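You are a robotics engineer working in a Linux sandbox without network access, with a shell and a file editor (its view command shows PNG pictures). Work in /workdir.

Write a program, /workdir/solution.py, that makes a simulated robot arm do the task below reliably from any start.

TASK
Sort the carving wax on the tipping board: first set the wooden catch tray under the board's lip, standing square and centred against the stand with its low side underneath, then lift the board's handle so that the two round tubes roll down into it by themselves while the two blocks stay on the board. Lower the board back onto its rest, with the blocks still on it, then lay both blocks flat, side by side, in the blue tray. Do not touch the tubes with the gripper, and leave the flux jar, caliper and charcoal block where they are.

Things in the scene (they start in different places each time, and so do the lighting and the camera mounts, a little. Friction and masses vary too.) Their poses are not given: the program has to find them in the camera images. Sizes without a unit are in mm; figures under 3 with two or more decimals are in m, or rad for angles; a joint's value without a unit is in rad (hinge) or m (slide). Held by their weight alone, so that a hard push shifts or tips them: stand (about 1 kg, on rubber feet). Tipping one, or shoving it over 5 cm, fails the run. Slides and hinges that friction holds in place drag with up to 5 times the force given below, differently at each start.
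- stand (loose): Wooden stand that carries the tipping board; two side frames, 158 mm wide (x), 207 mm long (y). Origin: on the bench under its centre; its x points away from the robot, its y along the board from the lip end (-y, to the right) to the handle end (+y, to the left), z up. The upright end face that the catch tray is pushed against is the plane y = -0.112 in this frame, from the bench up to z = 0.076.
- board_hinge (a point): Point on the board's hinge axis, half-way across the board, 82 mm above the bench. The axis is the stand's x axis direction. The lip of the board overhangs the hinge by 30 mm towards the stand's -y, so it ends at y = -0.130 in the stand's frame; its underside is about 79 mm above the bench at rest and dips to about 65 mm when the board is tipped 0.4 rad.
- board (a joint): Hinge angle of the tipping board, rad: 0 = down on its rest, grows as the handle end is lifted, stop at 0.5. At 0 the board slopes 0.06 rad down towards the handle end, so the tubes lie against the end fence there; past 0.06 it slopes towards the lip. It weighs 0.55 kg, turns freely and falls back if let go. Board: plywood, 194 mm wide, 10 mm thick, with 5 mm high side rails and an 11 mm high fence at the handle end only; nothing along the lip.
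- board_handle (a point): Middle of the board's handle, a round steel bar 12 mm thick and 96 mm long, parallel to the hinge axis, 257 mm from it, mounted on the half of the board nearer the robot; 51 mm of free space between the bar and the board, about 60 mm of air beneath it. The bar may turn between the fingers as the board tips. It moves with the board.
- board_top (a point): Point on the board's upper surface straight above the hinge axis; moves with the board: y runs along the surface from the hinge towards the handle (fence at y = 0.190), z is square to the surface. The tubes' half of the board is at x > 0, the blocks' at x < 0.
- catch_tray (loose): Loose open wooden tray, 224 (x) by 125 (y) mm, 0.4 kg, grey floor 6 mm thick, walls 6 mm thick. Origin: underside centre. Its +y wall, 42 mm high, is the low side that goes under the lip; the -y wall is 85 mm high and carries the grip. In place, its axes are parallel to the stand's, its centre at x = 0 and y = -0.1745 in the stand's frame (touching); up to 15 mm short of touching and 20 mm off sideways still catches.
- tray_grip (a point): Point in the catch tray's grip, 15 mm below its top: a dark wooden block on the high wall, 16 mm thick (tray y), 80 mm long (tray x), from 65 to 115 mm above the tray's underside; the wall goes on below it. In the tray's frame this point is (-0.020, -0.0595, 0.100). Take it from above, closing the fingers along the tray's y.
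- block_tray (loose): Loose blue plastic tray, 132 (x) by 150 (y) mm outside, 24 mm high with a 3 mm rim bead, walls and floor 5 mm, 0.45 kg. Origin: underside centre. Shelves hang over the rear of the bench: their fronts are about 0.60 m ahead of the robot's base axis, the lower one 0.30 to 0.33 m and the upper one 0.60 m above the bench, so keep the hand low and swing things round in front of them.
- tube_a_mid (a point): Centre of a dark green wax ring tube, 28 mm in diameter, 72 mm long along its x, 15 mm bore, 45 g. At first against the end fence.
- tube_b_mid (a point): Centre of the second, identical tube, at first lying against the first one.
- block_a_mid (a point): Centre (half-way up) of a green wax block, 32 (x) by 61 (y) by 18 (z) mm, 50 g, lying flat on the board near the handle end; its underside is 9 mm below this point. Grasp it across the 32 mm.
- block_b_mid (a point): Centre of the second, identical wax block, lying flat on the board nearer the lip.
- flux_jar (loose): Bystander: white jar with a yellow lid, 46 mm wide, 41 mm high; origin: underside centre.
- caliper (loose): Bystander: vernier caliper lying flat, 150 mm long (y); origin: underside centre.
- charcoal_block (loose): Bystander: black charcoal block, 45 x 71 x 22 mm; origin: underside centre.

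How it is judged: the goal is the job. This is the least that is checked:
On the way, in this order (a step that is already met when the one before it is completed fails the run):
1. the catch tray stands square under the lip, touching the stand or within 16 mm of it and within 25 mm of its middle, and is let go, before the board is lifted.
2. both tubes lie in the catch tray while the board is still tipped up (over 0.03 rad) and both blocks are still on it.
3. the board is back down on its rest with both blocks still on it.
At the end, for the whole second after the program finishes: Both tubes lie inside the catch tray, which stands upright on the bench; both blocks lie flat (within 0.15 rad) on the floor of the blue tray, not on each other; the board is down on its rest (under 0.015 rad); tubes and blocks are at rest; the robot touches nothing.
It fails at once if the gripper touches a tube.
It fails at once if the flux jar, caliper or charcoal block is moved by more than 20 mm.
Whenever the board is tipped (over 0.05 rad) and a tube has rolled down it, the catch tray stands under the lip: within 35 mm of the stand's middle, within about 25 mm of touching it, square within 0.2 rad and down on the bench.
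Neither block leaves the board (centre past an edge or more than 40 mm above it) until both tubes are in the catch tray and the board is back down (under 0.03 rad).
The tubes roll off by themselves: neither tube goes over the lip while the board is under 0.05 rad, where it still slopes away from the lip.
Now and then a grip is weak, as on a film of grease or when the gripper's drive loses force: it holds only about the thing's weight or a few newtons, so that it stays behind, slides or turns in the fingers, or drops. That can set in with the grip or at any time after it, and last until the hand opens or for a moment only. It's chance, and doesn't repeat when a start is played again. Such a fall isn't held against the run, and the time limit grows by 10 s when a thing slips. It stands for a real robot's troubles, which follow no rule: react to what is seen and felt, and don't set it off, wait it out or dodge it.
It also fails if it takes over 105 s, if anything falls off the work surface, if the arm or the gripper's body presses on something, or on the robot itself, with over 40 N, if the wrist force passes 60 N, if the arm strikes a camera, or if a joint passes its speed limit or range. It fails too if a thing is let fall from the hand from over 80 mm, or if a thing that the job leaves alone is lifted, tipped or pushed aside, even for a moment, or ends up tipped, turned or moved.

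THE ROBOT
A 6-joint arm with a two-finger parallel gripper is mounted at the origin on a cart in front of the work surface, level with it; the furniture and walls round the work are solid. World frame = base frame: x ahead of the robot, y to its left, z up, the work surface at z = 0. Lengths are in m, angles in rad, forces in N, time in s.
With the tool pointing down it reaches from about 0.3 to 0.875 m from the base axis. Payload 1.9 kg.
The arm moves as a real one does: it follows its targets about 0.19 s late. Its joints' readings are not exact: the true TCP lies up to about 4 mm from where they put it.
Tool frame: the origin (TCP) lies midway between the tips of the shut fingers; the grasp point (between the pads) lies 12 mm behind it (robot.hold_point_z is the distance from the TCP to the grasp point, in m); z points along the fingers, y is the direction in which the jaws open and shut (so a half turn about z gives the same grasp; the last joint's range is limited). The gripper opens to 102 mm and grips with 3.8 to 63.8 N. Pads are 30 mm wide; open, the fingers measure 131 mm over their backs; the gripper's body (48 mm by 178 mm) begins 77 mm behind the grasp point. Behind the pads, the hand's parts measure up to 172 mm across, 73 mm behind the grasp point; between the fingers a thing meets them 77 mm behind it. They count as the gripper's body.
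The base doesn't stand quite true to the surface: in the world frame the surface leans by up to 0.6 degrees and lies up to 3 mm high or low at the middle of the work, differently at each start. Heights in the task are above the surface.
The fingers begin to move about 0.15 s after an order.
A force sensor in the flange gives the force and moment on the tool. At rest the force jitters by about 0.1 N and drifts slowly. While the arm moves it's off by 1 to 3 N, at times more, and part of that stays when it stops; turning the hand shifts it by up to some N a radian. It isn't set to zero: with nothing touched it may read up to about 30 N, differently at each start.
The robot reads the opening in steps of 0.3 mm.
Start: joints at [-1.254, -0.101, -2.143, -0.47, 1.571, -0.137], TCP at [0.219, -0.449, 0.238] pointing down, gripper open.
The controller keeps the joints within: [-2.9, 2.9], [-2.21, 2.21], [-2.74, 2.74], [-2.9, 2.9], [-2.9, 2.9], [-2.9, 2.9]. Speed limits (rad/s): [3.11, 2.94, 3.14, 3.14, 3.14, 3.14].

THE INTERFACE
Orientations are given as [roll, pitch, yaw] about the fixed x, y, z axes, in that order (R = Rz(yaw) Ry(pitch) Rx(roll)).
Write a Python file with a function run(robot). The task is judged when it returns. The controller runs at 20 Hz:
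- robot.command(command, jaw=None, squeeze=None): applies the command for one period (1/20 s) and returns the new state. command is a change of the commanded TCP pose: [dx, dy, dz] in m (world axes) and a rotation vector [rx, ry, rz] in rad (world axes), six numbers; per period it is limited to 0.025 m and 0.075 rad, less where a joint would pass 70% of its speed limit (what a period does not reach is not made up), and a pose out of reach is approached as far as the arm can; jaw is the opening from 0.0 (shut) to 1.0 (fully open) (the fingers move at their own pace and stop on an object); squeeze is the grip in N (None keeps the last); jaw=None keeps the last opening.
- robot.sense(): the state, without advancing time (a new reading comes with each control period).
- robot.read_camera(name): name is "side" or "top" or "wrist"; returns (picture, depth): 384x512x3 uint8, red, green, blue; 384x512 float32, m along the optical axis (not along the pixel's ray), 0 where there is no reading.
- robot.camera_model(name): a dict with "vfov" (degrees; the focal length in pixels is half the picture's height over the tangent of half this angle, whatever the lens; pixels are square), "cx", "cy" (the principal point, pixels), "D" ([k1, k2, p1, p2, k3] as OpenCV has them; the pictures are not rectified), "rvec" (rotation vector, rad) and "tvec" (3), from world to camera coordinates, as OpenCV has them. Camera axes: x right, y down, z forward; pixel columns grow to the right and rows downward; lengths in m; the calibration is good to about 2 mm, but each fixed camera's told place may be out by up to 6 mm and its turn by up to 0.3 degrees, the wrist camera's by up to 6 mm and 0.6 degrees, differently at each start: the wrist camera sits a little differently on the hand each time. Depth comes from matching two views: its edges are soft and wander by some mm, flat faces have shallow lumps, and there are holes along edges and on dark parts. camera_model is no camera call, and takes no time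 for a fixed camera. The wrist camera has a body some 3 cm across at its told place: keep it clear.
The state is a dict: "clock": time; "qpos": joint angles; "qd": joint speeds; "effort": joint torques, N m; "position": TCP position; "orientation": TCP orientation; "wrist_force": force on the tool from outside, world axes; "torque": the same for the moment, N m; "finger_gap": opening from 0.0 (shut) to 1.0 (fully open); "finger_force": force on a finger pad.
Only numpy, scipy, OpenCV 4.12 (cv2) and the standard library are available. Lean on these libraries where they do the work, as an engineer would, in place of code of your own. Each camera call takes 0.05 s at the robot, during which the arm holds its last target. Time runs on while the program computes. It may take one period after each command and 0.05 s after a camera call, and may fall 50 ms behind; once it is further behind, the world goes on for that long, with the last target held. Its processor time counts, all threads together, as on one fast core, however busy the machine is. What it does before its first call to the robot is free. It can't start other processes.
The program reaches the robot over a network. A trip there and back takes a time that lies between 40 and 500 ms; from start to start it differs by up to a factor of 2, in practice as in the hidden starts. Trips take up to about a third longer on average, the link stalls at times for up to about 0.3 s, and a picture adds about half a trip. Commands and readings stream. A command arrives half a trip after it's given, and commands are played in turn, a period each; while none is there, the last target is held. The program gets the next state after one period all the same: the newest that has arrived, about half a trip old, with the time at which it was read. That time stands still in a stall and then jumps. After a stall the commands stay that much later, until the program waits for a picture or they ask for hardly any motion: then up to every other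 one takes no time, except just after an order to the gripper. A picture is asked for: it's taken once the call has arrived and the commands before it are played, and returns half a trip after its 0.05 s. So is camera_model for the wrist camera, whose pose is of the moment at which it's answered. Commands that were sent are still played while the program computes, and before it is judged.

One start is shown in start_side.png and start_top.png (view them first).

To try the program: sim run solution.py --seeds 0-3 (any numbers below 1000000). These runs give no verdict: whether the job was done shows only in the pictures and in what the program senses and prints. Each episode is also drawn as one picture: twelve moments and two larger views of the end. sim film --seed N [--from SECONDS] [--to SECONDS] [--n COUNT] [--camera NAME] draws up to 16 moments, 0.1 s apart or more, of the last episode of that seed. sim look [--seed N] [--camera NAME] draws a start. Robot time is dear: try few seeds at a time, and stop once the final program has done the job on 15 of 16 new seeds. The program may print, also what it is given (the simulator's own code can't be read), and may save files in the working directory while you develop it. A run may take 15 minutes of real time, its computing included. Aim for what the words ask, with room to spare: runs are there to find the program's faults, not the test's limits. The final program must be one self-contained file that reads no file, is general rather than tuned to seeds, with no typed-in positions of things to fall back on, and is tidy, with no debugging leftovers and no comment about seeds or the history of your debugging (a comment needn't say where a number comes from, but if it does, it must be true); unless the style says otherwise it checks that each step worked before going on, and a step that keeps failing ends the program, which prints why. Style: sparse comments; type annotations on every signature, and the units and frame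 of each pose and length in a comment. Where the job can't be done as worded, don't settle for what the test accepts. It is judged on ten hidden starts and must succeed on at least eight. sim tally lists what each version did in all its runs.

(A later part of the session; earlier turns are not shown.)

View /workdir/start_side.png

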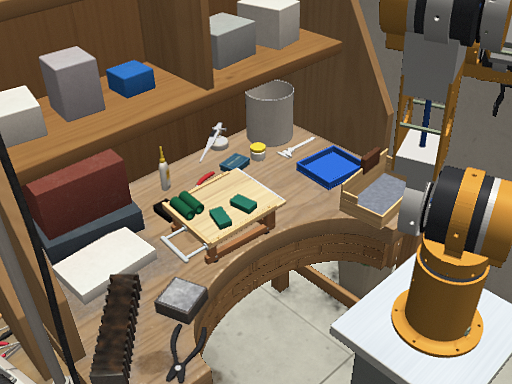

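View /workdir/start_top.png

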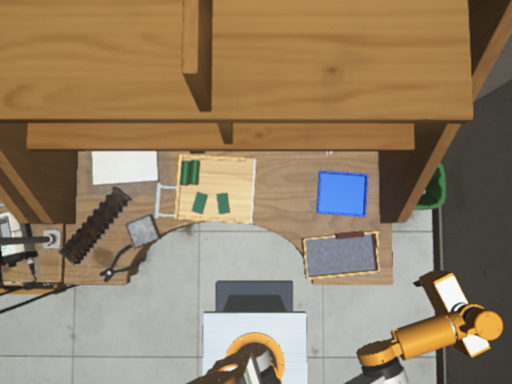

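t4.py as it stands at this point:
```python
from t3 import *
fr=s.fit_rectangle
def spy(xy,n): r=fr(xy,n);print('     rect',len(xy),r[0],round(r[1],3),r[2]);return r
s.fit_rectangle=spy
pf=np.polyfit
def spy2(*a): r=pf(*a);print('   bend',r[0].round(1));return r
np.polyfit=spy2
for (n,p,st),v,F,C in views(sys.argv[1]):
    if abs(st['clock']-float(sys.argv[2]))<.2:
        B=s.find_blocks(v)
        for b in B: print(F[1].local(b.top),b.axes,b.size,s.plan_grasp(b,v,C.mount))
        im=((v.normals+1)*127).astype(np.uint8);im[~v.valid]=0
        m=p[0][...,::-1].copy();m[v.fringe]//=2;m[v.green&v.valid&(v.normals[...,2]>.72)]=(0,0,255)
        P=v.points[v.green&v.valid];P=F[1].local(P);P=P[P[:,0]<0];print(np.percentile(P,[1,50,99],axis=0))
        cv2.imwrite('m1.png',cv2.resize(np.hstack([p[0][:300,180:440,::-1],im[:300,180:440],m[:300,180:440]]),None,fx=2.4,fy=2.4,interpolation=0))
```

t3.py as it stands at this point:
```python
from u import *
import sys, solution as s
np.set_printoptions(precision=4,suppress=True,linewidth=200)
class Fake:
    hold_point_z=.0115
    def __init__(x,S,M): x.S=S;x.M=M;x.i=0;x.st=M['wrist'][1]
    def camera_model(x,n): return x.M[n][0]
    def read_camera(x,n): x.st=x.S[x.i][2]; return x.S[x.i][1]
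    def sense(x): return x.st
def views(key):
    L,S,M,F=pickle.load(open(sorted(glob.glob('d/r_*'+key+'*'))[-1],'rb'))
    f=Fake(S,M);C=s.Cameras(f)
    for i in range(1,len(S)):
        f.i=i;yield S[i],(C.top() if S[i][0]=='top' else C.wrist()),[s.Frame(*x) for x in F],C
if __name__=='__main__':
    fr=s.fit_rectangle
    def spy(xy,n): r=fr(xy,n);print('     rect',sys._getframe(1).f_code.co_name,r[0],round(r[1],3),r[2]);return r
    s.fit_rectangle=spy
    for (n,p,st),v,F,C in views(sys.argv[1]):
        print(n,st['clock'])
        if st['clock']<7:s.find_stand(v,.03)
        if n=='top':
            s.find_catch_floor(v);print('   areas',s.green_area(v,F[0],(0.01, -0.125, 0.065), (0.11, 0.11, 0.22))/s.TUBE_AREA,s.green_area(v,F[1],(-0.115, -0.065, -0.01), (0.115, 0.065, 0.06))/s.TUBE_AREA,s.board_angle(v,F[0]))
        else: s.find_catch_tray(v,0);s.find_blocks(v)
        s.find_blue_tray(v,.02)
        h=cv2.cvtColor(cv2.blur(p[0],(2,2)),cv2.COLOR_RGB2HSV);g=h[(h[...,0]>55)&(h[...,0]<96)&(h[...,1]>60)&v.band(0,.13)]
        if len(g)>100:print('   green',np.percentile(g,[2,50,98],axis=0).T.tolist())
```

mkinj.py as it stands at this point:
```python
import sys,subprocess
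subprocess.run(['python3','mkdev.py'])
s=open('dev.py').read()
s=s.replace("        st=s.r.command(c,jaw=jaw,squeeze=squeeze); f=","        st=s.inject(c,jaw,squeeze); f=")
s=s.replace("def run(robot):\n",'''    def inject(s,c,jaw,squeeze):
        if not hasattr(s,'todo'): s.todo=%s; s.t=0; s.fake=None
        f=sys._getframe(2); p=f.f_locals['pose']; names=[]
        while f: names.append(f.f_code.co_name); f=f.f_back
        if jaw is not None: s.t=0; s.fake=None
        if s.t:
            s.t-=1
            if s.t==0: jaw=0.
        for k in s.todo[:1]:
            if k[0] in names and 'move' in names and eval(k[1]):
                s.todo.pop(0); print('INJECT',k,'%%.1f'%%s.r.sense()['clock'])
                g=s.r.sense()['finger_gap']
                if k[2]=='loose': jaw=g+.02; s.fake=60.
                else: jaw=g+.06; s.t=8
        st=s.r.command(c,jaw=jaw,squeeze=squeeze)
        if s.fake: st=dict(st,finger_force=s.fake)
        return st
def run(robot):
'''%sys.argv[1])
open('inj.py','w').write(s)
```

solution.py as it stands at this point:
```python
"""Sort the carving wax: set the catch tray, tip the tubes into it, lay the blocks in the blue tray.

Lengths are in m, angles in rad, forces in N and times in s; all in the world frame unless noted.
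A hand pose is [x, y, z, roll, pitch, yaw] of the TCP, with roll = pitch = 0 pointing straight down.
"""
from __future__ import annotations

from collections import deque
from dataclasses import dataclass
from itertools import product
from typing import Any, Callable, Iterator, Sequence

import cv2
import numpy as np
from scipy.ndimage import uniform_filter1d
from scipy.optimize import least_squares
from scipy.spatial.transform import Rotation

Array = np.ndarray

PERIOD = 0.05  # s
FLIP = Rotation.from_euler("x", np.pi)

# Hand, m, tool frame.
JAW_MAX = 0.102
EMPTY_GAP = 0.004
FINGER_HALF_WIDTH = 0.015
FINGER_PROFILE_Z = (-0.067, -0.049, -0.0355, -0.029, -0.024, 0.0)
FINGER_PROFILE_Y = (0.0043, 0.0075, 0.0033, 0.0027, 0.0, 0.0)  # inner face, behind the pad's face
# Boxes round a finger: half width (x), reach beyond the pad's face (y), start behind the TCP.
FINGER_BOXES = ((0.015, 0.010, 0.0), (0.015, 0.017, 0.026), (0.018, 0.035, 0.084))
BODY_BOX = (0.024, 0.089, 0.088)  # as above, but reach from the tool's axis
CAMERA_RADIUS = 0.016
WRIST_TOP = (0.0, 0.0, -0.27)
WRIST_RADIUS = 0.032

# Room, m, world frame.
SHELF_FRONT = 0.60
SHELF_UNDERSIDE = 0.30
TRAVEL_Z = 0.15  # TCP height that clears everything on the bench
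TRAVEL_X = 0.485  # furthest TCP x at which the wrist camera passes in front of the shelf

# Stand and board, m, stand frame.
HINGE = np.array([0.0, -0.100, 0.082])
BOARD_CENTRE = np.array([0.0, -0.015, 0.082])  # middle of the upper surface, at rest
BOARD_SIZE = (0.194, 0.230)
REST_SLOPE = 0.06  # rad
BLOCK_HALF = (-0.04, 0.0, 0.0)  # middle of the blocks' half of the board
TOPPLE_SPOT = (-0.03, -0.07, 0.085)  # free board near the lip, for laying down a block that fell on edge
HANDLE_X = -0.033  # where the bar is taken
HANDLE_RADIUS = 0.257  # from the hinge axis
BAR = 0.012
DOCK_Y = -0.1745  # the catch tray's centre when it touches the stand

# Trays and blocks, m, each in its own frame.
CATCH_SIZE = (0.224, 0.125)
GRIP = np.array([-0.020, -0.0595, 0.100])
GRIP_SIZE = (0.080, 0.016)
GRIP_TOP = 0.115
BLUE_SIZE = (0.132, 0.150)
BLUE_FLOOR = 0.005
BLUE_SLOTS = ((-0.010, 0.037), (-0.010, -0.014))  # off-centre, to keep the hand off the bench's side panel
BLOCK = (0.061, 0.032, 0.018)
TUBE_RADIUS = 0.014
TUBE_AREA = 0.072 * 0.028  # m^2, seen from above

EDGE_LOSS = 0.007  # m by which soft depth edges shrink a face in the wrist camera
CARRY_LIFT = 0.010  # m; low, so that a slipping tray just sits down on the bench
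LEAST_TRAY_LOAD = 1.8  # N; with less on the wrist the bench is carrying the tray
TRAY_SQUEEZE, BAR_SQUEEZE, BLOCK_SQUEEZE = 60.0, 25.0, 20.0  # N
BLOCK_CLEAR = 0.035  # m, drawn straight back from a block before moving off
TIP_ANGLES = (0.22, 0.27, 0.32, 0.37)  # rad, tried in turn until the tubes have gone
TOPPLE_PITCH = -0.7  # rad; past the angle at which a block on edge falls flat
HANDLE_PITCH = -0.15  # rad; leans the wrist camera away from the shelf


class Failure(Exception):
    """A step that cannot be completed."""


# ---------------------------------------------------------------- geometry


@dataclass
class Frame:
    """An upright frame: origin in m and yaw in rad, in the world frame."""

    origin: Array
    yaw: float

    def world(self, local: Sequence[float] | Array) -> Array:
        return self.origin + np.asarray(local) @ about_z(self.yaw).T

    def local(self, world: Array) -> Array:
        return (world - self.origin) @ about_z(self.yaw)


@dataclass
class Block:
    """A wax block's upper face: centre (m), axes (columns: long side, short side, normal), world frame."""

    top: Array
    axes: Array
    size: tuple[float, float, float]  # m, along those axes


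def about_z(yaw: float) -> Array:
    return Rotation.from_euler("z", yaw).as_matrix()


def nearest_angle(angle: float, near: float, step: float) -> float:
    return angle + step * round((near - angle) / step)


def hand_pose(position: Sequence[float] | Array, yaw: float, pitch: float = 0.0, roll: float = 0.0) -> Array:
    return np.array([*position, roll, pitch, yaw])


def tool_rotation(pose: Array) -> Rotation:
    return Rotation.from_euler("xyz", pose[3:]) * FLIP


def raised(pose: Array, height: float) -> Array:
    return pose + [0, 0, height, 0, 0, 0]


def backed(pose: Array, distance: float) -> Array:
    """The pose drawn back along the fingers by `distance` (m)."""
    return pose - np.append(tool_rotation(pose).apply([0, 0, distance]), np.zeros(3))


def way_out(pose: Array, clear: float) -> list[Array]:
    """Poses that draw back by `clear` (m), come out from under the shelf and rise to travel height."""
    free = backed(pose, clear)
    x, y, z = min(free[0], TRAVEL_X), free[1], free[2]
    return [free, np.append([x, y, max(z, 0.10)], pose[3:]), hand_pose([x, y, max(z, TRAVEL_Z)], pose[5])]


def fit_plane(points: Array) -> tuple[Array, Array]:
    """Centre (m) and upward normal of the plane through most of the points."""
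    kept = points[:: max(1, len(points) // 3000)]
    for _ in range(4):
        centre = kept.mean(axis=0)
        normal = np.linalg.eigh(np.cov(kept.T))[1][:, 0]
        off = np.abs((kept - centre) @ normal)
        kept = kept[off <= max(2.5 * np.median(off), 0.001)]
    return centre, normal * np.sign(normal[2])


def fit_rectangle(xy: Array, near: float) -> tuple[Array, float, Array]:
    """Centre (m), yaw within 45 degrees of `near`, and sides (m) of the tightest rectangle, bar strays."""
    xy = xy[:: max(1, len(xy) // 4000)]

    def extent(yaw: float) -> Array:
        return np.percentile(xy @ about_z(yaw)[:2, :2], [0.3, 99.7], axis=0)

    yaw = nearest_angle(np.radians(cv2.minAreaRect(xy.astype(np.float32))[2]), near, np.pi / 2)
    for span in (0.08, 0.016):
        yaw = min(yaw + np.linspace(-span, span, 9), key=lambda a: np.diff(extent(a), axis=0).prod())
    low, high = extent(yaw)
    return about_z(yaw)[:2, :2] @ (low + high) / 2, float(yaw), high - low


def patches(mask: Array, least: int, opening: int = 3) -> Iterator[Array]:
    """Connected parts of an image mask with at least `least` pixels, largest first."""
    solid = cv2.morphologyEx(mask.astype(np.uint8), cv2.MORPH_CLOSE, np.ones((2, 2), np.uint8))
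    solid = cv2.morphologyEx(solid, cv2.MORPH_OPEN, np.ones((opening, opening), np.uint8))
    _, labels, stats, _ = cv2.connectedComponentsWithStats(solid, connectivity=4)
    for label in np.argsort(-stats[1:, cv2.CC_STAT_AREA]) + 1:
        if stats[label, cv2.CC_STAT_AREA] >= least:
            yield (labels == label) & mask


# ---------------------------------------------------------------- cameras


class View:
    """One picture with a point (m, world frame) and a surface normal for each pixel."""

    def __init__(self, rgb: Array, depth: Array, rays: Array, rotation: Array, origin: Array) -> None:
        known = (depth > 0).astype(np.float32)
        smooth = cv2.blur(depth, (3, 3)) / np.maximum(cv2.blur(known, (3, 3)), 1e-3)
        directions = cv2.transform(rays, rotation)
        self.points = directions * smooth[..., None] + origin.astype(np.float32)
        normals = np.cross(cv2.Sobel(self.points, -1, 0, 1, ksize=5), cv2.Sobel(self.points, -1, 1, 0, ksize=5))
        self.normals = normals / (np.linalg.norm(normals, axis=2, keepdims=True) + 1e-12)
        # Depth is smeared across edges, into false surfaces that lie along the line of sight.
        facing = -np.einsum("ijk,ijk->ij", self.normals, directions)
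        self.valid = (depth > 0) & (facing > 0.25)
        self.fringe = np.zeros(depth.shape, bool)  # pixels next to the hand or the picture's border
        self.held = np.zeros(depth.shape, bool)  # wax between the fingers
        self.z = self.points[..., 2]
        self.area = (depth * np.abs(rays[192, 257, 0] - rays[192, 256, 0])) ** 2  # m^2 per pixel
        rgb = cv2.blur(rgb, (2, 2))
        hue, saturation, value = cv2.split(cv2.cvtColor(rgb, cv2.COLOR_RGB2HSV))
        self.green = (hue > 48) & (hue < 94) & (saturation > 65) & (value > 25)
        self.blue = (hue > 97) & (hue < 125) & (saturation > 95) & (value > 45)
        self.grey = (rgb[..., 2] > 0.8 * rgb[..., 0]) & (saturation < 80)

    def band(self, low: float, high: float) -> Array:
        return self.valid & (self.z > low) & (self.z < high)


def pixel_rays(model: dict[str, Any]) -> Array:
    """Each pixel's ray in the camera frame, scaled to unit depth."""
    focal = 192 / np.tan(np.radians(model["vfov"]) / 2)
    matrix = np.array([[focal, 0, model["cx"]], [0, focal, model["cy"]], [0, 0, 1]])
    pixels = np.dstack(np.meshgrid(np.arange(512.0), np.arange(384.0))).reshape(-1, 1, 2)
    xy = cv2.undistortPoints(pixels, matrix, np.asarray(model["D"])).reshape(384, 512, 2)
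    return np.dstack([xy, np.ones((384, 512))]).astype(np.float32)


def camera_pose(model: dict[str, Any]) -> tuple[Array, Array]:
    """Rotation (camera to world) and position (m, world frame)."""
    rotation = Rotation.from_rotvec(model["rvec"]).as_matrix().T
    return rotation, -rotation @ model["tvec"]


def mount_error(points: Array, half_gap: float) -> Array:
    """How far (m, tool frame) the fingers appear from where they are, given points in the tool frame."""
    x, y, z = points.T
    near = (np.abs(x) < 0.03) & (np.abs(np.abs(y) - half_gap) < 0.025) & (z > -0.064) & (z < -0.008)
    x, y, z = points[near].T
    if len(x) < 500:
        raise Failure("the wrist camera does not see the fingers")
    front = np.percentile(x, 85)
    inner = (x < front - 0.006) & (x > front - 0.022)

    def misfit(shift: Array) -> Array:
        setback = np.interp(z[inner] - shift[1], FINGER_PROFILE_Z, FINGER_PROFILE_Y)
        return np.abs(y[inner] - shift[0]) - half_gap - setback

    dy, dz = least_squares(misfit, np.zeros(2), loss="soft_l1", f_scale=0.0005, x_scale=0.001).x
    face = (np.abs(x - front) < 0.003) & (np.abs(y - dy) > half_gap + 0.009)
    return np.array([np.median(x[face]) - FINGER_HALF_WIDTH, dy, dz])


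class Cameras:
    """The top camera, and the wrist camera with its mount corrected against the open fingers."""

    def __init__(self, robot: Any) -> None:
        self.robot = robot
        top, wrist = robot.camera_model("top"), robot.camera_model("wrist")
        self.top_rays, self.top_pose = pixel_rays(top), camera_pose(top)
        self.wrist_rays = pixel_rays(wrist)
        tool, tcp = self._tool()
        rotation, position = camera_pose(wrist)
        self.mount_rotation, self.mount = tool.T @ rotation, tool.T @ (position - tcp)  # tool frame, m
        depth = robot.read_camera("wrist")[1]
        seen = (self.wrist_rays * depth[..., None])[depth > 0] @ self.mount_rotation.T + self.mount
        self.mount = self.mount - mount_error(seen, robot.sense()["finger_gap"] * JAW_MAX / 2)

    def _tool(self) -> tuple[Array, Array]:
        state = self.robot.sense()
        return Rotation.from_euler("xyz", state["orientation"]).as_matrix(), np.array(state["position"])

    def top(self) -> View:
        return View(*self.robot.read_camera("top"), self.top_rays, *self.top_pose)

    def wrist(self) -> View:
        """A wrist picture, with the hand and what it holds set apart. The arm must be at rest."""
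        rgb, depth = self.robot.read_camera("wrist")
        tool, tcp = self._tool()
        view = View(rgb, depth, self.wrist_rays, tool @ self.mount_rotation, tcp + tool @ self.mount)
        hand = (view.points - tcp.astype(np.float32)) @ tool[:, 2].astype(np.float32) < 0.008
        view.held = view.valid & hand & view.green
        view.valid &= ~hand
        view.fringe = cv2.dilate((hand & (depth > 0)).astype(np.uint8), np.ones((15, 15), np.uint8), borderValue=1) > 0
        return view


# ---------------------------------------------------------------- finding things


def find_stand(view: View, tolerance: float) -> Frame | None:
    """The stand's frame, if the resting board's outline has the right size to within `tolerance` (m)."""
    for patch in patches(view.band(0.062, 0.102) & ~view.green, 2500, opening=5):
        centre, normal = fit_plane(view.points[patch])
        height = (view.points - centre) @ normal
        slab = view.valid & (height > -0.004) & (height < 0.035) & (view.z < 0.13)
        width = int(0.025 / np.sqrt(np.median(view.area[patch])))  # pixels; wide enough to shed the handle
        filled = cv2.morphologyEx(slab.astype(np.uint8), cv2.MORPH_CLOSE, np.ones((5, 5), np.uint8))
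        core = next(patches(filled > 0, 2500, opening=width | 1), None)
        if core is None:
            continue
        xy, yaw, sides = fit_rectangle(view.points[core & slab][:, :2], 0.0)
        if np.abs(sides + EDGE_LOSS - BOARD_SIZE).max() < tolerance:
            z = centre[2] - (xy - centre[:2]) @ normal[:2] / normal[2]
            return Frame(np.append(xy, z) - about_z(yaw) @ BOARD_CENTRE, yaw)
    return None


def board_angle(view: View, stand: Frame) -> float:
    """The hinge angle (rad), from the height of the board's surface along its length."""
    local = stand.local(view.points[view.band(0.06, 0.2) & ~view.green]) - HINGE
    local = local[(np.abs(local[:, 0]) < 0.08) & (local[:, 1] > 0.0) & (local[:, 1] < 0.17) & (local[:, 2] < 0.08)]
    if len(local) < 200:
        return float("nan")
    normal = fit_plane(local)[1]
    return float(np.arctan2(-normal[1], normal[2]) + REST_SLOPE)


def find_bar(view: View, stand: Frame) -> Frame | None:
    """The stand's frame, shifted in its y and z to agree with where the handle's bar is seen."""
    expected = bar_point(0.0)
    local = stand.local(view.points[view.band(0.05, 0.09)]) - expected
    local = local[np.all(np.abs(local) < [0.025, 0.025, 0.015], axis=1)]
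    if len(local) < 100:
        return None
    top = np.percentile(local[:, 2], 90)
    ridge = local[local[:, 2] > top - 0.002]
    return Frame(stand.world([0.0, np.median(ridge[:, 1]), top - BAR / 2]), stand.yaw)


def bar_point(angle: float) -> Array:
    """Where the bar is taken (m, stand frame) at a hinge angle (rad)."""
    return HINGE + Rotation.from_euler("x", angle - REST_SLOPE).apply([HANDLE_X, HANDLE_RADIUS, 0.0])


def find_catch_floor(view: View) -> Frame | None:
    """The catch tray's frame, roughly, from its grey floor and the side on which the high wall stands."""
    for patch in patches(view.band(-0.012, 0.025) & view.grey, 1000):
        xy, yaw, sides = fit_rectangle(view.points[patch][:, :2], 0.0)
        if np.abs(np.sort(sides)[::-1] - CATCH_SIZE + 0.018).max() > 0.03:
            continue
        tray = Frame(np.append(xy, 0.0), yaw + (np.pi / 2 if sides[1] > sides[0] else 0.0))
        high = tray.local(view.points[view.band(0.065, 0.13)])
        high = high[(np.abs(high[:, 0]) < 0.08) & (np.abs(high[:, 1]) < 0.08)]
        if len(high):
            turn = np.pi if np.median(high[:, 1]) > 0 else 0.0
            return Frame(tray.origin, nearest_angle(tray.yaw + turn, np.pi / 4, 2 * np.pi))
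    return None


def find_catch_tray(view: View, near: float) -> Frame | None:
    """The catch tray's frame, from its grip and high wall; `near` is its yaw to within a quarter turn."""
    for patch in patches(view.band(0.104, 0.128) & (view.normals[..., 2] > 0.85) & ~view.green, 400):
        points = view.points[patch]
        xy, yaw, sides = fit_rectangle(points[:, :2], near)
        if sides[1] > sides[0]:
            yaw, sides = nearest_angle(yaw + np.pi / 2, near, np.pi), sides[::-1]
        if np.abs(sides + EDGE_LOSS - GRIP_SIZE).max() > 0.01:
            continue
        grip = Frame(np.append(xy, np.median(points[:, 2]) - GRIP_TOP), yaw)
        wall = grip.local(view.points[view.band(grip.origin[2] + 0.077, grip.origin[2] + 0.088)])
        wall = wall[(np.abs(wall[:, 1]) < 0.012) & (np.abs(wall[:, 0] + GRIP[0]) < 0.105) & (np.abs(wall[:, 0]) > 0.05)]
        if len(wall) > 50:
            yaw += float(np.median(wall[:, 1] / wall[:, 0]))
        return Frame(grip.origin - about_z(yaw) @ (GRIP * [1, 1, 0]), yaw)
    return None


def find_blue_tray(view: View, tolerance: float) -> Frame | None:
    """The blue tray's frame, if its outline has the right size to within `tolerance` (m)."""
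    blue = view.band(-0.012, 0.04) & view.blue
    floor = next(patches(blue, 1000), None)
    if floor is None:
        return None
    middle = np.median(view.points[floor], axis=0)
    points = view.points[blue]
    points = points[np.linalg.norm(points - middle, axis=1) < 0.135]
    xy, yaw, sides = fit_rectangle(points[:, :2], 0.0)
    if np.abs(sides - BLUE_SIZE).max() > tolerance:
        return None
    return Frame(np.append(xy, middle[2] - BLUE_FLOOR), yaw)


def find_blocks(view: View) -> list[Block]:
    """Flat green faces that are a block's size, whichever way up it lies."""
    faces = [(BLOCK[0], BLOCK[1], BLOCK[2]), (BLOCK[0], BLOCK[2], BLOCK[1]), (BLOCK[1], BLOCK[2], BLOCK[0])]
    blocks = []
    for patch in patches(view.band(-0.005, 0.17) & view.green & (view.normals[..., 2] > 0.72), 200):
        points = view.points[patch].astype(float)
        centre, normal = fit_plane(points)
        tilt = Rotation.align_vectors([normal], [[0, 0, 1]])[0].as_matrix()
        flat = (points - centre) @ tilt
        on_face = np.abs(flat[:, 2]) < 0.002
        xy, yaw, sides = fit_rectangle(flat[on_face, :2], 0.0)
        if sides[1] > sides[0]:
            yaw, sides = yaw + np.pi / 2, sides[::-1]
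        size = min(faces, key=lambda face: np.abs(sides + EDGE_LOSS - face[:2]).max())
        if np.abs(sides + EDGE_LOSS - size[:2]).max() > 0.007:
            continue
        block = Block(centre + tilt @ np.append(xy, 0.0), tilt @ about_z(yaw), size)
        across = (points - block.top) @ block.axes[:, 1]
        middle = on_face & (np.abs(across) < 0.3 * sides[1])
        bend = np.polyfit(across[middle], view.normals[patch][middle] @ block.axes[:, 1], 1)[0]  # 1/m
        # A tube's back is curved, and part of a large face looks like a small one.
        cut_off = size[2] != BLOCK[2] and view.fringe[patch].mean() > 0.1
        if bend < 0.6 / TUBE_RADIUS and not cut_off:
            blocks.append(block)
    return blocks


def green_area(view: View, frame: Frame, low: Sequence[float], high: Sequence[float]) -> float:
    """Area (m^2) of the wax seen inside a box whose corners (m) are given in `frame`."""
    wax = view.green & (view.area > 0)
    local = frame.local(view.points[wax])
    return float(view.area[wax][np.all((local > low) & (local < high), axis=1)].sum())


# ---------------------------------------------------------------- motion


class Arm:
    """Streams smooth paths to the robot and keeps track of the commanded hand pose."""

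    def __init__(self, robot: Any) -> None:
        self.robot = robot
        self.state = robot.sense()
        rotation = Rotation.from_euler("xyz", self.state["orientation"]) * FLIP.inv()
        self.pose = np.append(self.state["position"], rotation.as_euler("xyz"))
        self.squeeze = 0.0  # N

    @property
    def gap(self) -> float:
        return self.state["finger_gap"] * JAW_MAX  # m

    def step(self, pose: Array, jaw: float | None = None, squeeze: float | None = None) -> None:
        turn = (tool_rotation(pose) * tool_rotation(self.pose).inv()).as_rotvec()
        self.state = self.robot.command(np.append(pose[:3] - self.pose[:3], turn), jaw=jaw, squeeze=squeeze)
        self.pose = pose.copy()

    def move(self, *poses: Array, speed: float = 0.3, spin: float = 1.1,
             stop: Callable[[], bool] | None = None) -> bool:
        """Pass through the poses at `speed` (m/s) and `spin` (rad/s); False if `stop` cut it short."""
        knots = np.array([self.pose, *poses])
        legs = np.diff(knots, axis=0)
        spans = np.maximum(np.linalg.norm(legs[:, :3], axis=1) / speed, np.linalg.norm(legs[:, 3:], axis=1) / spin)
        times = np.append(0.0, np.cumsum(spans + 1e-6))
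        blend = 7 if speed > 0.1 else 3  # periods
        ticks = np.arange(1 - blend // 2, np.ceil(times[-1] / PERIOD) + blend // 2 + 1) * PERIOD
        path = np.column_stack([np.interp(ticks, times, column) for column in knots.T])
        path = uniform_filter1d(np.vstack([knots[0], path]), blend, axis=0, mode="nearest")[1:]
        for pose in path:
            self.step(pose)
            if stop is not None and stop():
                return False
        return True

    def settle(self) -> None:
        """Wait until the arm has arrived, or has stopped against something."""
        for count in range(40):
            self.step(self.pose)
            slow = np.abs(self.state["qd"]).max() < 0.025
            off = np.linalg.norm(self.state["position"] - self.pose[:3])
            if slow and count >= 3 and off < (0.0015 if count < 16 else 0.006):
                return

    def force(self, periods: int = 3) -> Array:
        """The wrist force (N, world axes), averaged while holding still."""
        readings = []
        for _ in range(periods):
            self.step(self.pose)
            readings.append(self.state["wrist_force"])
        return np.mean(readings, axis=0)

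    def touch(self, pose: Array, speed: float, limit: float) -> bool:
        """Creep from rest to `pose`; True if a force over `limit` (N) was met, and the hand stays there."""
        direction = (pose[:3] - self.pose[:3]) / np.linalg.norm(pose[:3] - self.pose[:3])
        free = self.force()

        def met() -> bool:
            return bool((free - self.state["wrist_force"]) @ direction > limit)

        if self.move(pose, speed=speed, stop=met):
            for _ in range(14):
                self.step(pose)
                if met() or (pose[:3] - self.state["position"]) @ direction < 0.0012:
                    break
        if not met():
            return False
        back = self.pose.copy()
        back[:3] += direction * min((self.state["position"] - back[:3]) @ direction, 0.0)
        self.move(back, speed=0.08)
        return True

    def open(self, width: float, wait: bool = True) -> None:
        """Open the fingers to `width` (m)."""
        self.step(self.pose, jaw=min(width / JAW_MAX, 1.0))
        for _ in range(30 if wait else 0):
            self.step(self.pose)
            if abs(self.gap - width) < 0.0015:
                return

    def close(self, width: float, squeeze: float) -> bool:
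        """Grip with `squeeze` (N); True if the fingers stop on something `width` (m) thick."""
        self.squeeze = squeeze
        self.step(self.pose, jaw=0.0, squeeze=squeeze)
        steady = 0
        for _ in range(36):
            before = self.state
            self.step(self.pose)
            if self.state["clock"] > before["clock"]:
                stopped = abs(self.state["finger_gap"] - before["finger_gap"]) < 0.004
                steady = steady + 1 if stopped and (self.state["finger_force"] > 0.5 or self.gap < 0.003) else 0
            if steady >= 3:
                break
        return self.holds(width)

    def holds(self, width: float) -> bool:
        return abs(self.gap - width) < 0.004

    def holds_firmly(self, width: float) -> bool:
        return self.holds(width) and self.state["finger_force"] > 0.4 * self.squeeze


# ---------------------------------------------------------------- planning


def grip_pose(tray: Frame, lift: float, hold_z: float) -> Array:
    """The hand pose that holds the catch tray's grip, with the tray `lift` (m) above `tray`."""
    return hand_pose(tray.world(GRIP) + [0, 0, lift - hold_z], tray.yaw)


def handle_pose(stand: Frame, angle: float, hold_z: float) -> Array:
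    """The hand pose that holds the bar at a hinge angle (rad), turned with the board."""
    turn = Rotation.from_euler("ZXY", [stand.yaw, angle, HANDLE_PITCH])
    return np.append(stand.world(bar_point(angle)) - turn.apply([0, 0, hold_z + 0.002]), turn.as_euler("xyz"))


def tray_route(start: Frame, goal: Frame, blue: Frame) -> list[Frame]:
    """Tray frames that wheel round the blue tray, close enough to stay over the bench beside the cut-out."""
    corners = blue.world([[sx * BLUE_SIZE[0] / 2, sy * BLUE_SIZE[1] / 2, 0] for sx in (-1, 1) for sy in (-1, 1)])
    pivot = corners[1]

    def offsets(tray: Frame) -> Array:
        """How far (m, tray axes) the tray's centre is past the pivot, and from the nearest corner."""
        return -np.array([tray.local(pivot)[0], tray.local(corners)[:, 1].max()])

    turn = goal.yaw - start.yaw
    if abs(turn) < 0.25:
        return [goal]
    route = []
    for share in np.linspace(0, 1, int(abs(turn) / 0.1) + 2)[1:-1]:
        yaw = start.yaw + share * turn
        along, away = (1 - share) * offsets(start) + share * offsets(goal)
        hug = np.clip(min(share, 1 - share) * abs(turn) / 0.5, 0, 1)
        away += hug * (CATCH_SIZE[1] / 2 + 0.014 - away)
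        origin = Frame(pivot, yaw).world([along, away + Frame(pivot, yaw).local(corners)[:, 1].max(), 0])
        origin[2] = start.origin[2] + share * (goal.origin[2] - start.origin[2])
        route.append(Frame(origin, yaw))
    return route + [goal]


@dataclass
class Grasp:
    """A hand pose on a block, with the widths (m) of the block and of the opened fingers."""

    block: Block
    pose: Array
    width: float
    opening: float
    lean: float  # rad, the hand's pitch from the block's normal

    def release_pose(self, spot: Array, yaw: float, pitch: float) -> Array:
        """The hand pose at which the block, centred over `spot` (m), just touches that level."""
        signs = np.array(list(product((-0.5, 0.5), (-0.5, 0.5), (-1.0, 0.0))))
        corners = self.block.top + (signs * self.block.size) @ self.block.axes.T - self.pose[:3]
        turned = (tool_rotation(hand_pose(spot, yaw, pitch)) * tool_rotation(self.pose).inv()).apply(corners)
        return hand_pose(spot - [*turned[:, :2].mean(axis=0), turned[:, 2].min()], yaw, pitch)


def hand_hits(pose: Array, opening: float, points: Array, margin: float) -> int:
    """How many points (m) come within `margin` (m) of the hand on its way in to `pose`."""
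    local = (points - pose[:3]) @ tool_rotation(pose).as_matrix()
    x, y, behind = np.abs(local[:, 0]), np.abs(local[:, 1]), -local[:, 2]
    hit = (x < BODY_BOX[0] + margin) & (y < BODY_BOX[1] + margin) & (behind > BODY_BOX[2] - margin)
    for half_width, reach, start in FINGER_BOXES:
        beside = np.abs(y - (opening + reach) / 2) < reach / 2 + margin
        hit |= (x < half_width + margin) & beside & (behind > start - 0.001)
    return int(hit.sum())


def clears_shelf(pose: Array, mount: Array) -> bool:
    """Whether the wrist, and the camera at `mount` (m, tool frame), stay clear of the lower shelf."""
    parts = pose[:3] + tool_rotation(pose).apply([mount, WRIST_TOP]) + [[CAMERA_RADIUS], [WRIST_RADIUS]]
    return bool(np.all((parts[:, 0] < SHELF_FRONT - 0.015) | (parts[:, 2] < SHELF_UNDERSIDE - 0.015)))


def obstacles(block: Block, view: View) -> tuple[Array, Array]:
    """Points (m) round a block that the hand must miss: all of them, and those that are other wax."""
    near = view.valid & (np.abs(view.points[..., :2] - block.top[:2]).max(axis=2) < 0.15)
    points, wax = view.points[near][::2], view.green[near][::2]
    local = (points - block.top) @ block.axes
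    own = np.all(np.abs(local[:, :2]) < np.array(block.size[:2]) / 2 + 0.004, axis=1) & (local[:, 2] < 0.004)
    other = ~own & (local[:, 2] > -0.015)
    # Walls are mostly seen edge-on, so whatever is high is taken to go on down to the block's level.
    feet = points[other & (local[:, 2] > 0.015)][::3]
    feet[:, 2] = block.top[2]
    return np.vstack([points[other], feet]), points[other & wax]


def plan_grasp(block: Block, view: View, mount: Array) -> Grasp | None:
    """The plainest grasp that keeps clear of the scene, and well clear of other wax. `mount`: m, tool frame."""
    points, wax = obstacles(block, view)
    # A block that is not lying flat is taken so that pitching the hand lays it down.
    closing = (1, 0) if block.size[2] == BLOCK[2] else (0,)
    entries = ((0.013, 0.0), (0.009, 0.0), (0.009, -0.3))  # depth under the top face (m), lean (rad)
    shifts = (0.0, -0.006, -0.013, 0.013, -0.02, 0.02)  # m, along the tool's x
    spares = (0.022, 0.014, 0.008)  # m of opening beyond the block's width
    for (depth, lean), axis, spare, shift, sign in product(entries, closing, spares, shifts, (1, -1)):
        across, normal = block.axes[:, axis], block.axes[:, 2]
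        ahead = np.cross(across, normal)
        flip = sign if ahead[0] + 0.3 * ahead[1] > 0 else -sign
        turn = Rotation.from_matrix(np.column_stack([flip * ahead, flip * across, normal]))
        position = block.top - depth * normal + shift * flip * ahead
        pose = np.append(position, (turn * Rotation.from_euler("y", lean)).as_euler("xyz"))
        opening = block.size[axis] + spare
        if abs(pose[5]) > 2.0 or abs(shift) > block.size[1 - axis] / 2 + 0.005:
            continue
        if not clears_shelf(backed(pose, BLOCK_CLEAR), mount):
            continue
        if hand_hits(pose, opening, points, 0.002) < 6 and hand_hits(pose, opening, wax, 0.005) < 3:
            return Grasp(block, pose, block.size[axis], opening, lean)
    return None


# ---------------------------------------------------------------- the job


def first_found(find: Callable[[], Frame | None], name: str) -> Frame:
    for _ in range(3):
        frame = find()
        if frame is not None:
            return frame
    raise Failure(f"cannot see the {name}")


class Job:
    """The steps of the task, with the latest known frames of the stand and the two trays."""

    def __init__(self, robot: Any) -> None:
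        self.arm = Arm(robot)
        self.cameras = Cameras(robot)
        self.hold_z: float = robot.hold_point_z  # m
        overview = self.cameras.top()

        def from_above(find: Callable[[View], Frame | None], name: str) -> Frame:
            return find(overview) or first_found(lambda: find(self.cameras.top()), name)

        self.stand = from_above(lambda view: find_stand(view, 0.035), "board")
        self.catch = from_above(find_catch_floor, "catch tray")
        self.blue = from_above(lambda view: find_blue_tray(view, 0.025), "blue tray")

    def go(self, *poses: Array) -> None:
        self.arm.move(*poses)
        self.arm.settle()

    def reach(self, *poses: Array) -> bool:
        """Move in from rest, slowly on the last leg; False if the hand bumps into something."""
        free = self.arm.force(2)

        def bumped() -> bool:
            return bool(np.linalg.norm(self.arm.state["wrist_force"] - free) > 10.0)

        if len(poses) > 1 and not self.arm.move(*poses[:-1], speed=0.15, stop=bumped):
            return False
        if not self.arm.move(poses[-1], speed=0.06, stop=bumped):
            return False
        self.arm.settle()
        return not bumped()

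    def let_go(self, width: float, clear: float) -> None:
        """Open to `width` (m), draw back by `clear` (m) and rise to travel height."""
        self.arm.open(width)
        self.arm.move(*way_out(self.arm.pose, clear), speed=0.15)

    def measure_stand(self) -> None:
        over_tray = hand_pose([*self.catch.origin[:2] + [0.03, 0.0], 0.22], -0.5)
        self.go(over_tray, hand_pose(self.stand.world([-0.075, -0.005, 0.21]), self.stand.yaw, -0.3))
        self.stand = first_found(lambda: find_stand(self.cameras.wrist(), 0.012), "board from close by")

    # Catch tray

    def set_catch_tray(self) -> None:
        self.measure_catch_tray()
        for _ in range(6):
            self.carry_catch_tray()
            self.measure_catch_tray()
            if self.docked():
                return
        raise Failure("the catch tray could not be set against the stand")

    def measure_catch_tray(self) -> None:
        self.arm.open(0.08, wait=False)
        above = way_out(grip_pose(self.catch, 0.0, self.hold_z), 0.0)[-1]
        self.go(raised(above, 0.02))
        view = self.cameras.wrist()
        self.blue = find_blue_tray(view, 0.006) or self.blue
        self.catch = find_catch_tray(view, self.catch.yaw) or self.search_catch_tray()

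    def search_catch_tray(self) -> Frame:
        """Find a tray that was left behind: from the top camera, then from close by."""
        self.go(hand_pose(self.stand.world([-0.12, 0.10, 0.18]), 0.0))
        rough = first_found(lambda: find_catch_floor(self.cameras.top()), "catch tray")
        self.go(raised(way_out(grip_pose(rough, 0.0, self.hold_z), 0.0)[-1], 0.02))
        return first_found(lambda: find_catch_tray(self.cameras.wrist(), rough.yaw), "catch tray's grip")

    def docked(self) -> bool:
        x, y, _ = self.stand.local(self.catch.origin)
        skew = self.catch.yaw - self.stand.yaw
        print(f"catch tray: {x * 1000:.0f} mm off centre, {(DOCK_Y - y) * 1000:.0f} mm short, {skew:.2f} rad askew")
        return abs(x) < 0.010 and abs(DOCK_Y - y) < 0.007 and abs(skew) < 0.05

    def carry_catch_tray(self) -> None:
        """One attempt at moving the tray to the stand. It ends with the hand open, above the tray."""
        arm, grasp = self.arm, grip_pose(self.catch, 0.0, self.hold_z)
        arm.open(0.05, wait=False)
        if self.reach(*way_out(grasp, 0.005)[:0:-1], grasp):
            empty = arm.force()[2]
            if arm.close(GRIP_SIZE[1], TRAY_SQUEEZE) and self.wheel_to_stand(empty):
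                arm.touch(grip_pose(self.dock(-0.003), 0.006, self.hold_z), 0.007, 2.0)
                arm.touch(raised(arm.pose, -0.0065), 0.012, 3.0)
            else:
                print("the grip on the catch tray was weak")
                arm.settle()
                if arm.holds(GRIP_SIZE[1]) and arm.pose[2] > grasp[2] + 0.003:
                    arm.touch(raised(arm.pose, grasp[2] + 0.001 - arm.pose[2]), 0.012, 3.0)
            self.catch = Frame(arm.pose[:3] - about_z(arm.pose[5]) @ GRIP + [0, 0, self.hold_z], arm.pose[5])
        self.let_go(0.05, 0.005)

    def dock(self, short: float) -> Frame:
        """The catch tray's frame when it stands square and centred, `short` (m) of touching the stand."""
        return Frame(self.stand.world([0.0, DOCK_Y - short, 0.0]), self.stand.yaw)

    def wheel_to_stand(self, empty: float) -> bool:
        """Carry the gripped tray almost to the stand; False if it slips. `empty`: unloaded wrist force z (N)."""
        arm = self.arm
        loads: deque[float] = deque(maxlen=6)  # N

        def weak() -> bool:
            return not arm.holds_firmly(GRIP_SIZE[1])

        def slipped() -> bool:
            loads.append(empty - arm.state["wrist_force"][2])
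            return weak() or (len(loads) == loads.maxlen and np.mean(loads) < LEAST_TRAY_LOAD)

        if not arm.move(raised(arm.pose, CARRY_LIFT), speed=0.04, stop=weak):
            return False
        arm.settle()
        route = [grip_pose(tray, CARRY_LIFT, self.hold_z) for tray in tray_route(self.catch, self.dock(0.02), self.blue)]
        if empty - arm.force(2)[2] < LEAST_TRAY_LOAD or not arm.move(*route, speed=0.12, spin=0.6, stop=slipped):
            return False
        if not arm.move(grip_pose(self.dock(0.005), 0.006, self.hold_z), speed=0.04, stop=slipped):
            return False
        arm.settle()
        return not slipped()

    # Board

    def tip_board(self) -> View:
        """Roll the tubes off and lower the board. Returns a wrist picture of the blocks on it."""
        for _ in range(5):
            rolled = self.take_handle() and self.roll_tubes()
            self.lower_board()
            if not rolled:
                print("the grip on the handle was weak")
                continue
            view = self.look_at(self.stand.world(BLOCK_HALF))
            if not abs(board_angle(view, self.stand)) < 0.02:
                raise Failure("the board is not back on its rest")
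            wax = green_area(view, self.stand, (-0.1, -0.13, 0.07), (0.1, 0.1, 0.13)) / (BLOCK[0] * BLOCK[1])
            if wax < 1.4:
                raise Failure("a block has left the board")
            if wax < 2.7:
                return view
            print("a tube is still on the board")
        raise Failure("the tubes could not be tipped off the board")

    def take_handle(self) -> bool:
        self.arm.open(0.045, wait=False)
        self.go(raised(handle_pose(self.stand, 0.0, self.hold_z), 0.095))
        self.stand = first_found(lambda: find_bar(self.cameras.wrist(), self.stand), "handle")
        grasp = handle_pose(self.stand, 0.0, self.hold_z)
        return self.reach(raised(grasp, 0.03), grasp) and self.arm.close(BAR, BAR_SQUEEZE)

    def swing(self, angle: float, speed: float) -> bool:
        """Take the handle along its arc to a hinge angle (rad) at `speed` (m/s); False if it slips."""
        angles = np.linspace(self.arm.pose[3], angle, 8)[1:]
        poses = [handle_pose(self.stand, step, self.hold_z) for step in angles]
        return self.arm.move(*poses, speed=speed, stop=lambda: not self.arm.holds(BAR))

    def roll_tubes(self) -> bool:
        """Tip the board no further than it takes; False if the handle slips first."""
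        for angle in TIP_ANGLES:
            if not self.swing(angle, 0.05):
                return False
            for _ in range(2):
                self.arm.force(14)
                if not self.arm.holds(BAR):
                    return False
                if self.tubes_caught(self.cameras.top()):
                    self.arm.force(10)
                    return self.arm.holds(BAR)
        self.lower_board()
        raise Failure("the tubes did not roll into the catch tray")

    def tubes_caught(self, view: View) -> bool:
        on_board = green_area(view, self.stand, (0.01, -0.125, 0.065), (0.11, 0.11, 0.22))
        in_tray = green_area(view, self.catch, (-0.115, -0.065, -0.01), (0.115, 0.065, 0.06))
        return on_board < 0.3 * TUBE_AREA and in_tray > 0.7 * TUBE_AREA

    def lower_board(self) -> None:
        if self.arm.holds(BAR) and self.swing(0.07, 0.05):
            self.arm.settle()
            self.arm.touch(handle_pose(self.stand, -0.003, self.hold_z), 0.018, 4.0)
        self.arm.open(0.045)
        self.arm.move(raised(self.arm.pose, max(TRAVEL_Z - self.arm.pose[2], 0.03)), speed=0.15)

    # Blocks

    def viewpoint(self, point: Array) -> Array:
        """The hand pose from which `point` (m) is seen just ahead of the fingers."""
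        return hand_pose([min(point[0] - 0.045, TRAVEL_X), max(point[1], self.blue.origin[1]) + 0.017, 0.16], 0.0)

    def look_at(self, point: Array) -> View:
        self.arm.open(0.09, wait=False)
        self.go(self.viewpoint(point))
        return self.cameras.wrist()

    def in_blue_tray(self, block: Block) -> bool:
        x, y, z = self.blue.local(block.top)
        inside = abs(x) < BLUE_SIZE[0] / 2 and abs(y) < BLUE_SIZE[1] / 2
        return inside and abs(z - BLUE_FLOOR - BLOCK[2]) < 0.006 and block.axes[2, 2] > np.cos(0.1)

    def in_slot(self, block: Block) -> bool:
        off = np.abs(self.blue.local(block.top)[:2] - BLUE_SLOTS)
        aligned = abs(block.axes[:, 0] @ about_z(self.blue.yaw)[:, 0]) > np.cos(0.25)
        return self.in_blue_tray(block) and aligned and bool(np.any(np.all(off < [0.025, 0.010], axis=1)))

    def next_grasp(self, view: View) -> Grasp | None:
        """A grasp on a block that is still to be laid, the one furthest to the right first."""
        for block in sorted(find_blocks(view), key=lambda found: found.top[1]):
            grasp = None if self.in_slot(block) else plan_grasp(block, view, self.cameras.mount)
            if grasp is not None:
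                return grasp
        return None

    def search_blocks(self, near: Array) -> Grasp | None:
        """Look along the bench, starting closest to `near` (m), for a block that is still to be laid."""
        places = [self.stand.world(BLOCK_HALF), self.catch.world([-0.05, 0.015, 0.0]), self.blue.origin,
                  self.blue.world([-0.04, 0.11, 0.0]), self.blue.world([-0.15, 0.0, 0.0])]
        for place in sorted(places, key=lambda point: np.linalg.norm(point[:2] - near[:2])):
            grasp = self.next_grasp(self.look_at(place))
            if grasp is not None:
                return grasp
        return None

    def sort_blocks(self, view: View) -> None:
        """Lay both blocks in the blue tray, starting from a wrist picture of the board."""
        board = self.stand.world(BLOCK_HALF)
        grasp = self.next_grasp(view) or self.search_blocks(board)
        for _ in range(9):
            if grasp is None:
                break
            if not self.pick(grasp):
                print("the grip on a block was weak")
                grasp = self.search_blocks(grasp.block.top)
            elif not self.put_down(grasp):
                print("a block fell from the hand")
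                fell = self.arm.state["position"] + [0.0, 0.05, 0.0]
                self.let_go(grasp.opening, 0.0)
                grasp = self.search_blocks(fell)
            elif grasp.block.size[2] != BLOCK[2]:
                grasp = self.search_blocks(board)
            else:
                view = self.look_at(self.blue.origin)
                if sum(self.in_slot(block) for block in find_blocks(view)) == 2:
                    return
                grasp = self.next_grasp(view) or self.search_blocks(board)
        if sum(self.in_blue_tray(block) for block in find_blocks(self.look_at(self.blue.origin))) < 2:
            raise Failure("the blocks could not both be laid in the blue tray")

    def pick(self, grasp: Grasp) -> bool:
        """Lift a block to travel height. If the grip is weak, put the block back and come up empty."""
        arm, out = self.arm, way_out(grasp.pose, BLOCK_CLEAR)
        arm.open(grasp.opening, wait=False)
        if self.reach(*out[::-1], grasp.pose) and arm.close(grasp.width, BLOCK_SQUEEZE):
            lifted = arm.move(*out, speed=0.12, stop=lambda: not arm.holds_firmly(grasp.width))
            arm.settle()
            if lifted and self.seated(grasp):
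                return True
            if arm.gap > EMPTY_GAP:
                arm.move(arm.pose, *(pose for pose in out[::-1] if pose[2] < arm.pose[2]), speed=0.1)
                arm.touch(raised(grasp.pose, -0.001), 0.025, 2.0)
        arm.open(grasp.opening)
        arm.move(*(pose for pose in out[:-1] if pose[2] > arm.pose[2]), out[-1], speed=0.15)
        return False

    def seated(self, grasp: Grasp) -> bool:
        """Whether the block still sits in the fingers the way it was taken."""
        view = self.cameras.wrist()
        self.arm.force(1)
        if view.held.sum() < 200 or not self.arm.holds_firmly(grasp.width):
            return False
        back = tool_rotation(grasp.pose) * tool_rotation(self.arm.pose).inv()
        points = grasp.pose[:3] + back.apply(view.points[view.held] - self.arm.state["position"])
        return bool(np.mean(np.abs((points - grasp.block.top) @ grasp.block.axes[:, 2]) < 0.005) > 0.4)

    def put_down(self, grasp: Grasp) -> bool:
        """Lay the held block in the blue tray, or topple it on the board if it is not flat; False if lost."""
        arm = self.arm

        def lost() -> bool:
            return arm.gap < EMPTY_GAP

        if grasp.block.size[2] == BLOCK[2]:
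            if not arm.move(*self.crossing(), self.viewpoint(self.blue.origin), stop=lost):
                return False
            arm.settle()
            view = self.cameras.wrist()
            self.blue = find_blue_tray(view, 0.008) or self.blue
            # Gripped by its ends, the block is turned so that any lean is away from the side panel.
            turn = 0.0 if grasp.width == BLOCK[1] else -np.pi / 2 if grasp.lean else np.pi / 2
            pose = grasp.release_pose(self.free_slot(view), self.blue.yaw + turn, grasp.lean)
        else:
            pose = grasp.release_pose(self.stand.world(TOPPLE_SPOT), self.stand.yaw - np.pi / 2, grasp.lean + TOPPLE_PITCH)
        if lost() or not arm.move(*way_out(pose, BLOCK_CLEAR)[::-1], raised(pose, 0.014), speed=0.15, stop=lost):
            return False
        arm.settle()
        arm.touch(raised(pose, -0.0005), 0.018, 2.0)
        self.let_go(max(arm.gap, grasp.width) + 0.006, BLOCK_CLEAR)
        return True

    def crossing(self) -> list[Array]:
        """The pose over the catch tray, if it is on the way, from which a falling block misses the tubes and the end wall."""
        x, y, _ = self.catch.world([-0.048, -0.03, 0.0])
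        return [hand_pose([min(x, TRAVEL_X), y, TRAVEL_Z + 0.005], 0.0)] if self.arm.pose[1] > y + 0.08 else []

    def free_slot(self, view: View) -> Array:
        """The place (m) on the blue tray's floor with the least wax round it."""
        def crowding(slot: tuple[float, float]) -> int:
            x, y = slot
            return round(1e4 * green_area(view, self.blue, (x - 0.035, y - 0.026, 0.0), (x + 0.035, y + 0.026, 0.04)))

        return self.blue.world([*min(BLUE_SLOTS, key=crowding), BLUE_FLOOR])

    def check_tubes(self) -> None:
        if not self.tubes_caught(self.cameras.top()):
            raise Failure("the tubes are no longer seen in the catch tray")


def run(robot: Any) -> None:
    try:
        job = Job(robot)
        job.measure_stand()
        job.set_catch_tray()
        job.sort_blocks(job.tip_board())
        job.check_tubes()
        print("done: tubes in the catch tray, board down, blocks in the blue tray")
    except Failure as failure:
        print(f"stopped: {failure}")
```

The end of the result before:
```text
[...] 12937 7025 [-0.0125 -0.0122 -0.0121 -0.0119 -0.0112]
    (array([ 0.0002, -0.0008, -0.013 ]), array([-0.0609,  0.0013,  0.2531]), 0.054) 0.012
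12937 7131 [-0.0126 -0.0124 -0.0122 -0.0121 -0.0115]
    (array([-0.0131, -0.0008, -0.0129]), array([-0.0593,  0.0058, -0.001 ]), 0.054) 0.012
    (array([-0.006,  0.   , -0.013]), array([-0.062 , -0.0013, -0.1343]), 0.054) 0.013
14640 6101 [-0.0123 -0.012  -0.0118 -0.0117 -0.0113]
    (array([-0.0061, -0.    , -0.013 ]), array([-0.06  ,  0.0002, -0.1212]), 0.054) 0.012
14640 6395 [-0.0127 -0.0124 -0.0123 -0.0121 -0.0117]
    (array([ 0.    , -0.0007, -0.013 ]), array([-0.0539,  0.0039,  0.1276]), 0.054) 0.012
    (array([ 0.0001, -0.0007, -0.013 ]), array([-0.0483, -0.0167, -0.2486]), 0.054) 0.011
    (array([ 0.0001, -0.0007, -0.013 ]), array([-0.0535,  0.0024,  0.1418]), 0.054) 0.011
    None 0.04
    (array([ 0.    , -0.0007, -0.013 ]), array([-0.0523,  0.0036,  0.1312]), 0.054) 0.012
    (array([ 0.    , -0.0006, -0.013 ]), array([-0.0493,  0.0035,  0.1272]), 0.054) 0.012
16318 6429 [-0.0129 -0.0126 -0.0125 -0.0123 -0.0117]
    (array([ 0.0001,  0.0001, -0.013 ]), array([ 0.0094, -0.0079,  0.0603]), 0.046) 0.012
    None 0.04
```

```bash
cd /workdir; python3 - <<'E'
s=open('solution.py').read()
def rep(a,b):
    global s
    assert s.count(a)==1,(s.count(a),a)
    s=s.replace(a,b)
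rep("(0.015, 0.017, 0.026), (0.018","(0.015, 0.013, 0.026), (0.015, 0.017, 0.037), (0.018")
rep("SHELF_FRONT - 0.015) |","SHELF_FRONT - 0.012) |")
rep("    for (depth, lean), axis, spare, shift, sign in product(entries, closing, spares, shifts, (1, -1)):\n","    for margin, (depth, lean), axis, spare, shift, sign in product((0.002, 0.0), entries, closing, spares, shifts, (1, -1)):\n")
rep("hand_hits(pose, opening, points, 0.002) < 6","hand_hits(pose, opening, points, margin) < 6")
open('solution.py','w').write(s)
E
python3 t4.py 16318 58.4 | grep -A8 bend
python3 - <<'E'
from t3 import *
hh=s.hand_hits
for (n,p,st),v,F,C in views('16318'):
    if abs(st['clock']-58.4)<.2:
        def spy(pose,o,pts,m):
            r=hh(pose,o,pts,m)
            if o<.07 and m<.003 and abs(pose[4])>.2 and pose[5]<0:
                H=np.array([q for q in pts[::3] if hh(pose,o,q[None],m)]) if r<400 else []
                print(F[1].local(pose[:3]),pose[3:],m,r,F[1].local(H).mean(0) if len(H) else '')
            return r
        s.hand_hits=spy;s.plan_grasp(s.find_blocks(v)[0],v,C.mount)
E
```

```text
   bend 22.7
[-0.0572 -0.0475  0.0378] [[ 0.9947  0.1029 -0.0049]
 [-0.103   0.9941 -0.0348]
 [ 0.0013  0.0351  0.9994]] (0.061, 0.018, 0.032) Grasp(block=Block(top=array([ 0.472 , -0.0593,  0.0373]), axes=array([[ 0.9947,  0.1029, -0.0049],
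       [-0.103 ,  0.9941, -0.0348],
       [ 0.0013,  0.0351,  0.9994]]), size=(0.061, 0.018, 0.032)), pose=array([ 0.4734, -0.0461,  0.0288,  0.0013, -0.2649, -1.6743]), width=0.061, opening=0.069, lean=-0.3)
[[-0.0849 -0.0556  0.0328]
 [-0.0574 -0.0462  0.0378]
 [-0.0289  0.1966  0.0854]]
[-0.0572 -0.0472  0.0288] [ 0.0013 -0.2649 -1.6743] 0.002 123 [-0.0374 -0.0493  0.0441]
[-0.0569 -0.0412  0.0291] [ 0.0013 -0.2649 -1.6743] 0.002 72 [-0.0347 -0.048   0.0424]
[-0.0564 -0.0343  0.0293] [ 0.0013 -0.2649 -1.6743] 0.002 1
```

```bash
cd /workdir; python3 mkinj.py "[('put_down','p[1]<.02','drop')]"; sim run inj.py --seeds 5; python3 mkinj.py "[('put_down','p[1]<-.14','drop')]"; sim run inj.py --seeds 6
```

```text
seed 5: ran (73.66 s, 0.3 s of it while the program computed)
  peaks (forces smoothed over 0.04 s; joint_speed as a share of its limit): {'wrist_N': 9.05, 'joint_speed': 0.54}
  printed:
    0.6 __init__ 
    4.1 measure_stand 
    15.3 touch True
    16.2 touch False
    17.6 carry_catch_tray 
    catch tray: 1 mm off centre, 1 mm short, -0.00 rad askew
    23.7 take_handle True
    26.4 roll_tubes True
    29.4 touch True
    30.8 lower_board 
    37.0 pick True
    INJECT ('put_down', 'p[1]<.02', 'drop') 37.5
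    38.5 put_down False
    a block fell from the hand
    48.8 search_blocks 
    53.2 pick True
    59.0 touch False
    60.7 put_down True
    70.7 search_blocks 
    stopped: the blocks could not both be laid in the blue tray
    Frame(origin=array([0.5367, 0.1631, 0.0033]), yaw=-0.03596286268551108) Frame(origin=array([ 0.515 , -0.2579, -0.0021]), yaw=0.07686813210047352) [ 0.0696  0.0163 -0.172 ]
    d/r_1799218416_16307.pkl
seed 5 drawn, picture: /workdir/pics/film_8_5.png
1 run
seed 6: ran (80.43 s, 0.17 s of it while the program computed)
  peaks (forces smoothed over 0.04 s; joint_speed as a share of its limit): {'wrist_N': 9.56, 'joint_speed': 0.59}
  printed:
    0.5 __init__ 
    4.2 measure_stand 
    15.5 touch True
    16.7 touch False
    18.1 carry_catch_tray 
    catch tray: 1 mm off centre, 2 mm short, 0.00 rad askew
    24.8 take_handle True
    27.5 roll_tubes True
    30.5 touch True
    32.0 lower_board 
    38.3 pick True
    INJECT ('put_down', 'p[1]<-.14', 'drop') 39.2
    40.6 put_down False
    a block fell from the hand
    43.2 search_blocks 
    50.2 pick True
    57.9 touch True
    59.6 put_down True
    65.1 search_blocks 
    69.6 pick True
    75.8 touch True
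    77.5 put_down True
    done: tubes in the catch tray, board down, blocks in the blue tray
    Frame(origin=array([0.5322, 0.1365, 0.0044]), yaw=-0.006498181017092323) Frame(origin=array([ 0.5161, -0.2636,  0.0029]), yaw=0.076619122350988) [ 0.0741  0.0159 -0.1645]
    d/r_1799218513_13647.pkl
seed 6 drawn, picture: /workdir/pics/film_9_6.png
1 run
```

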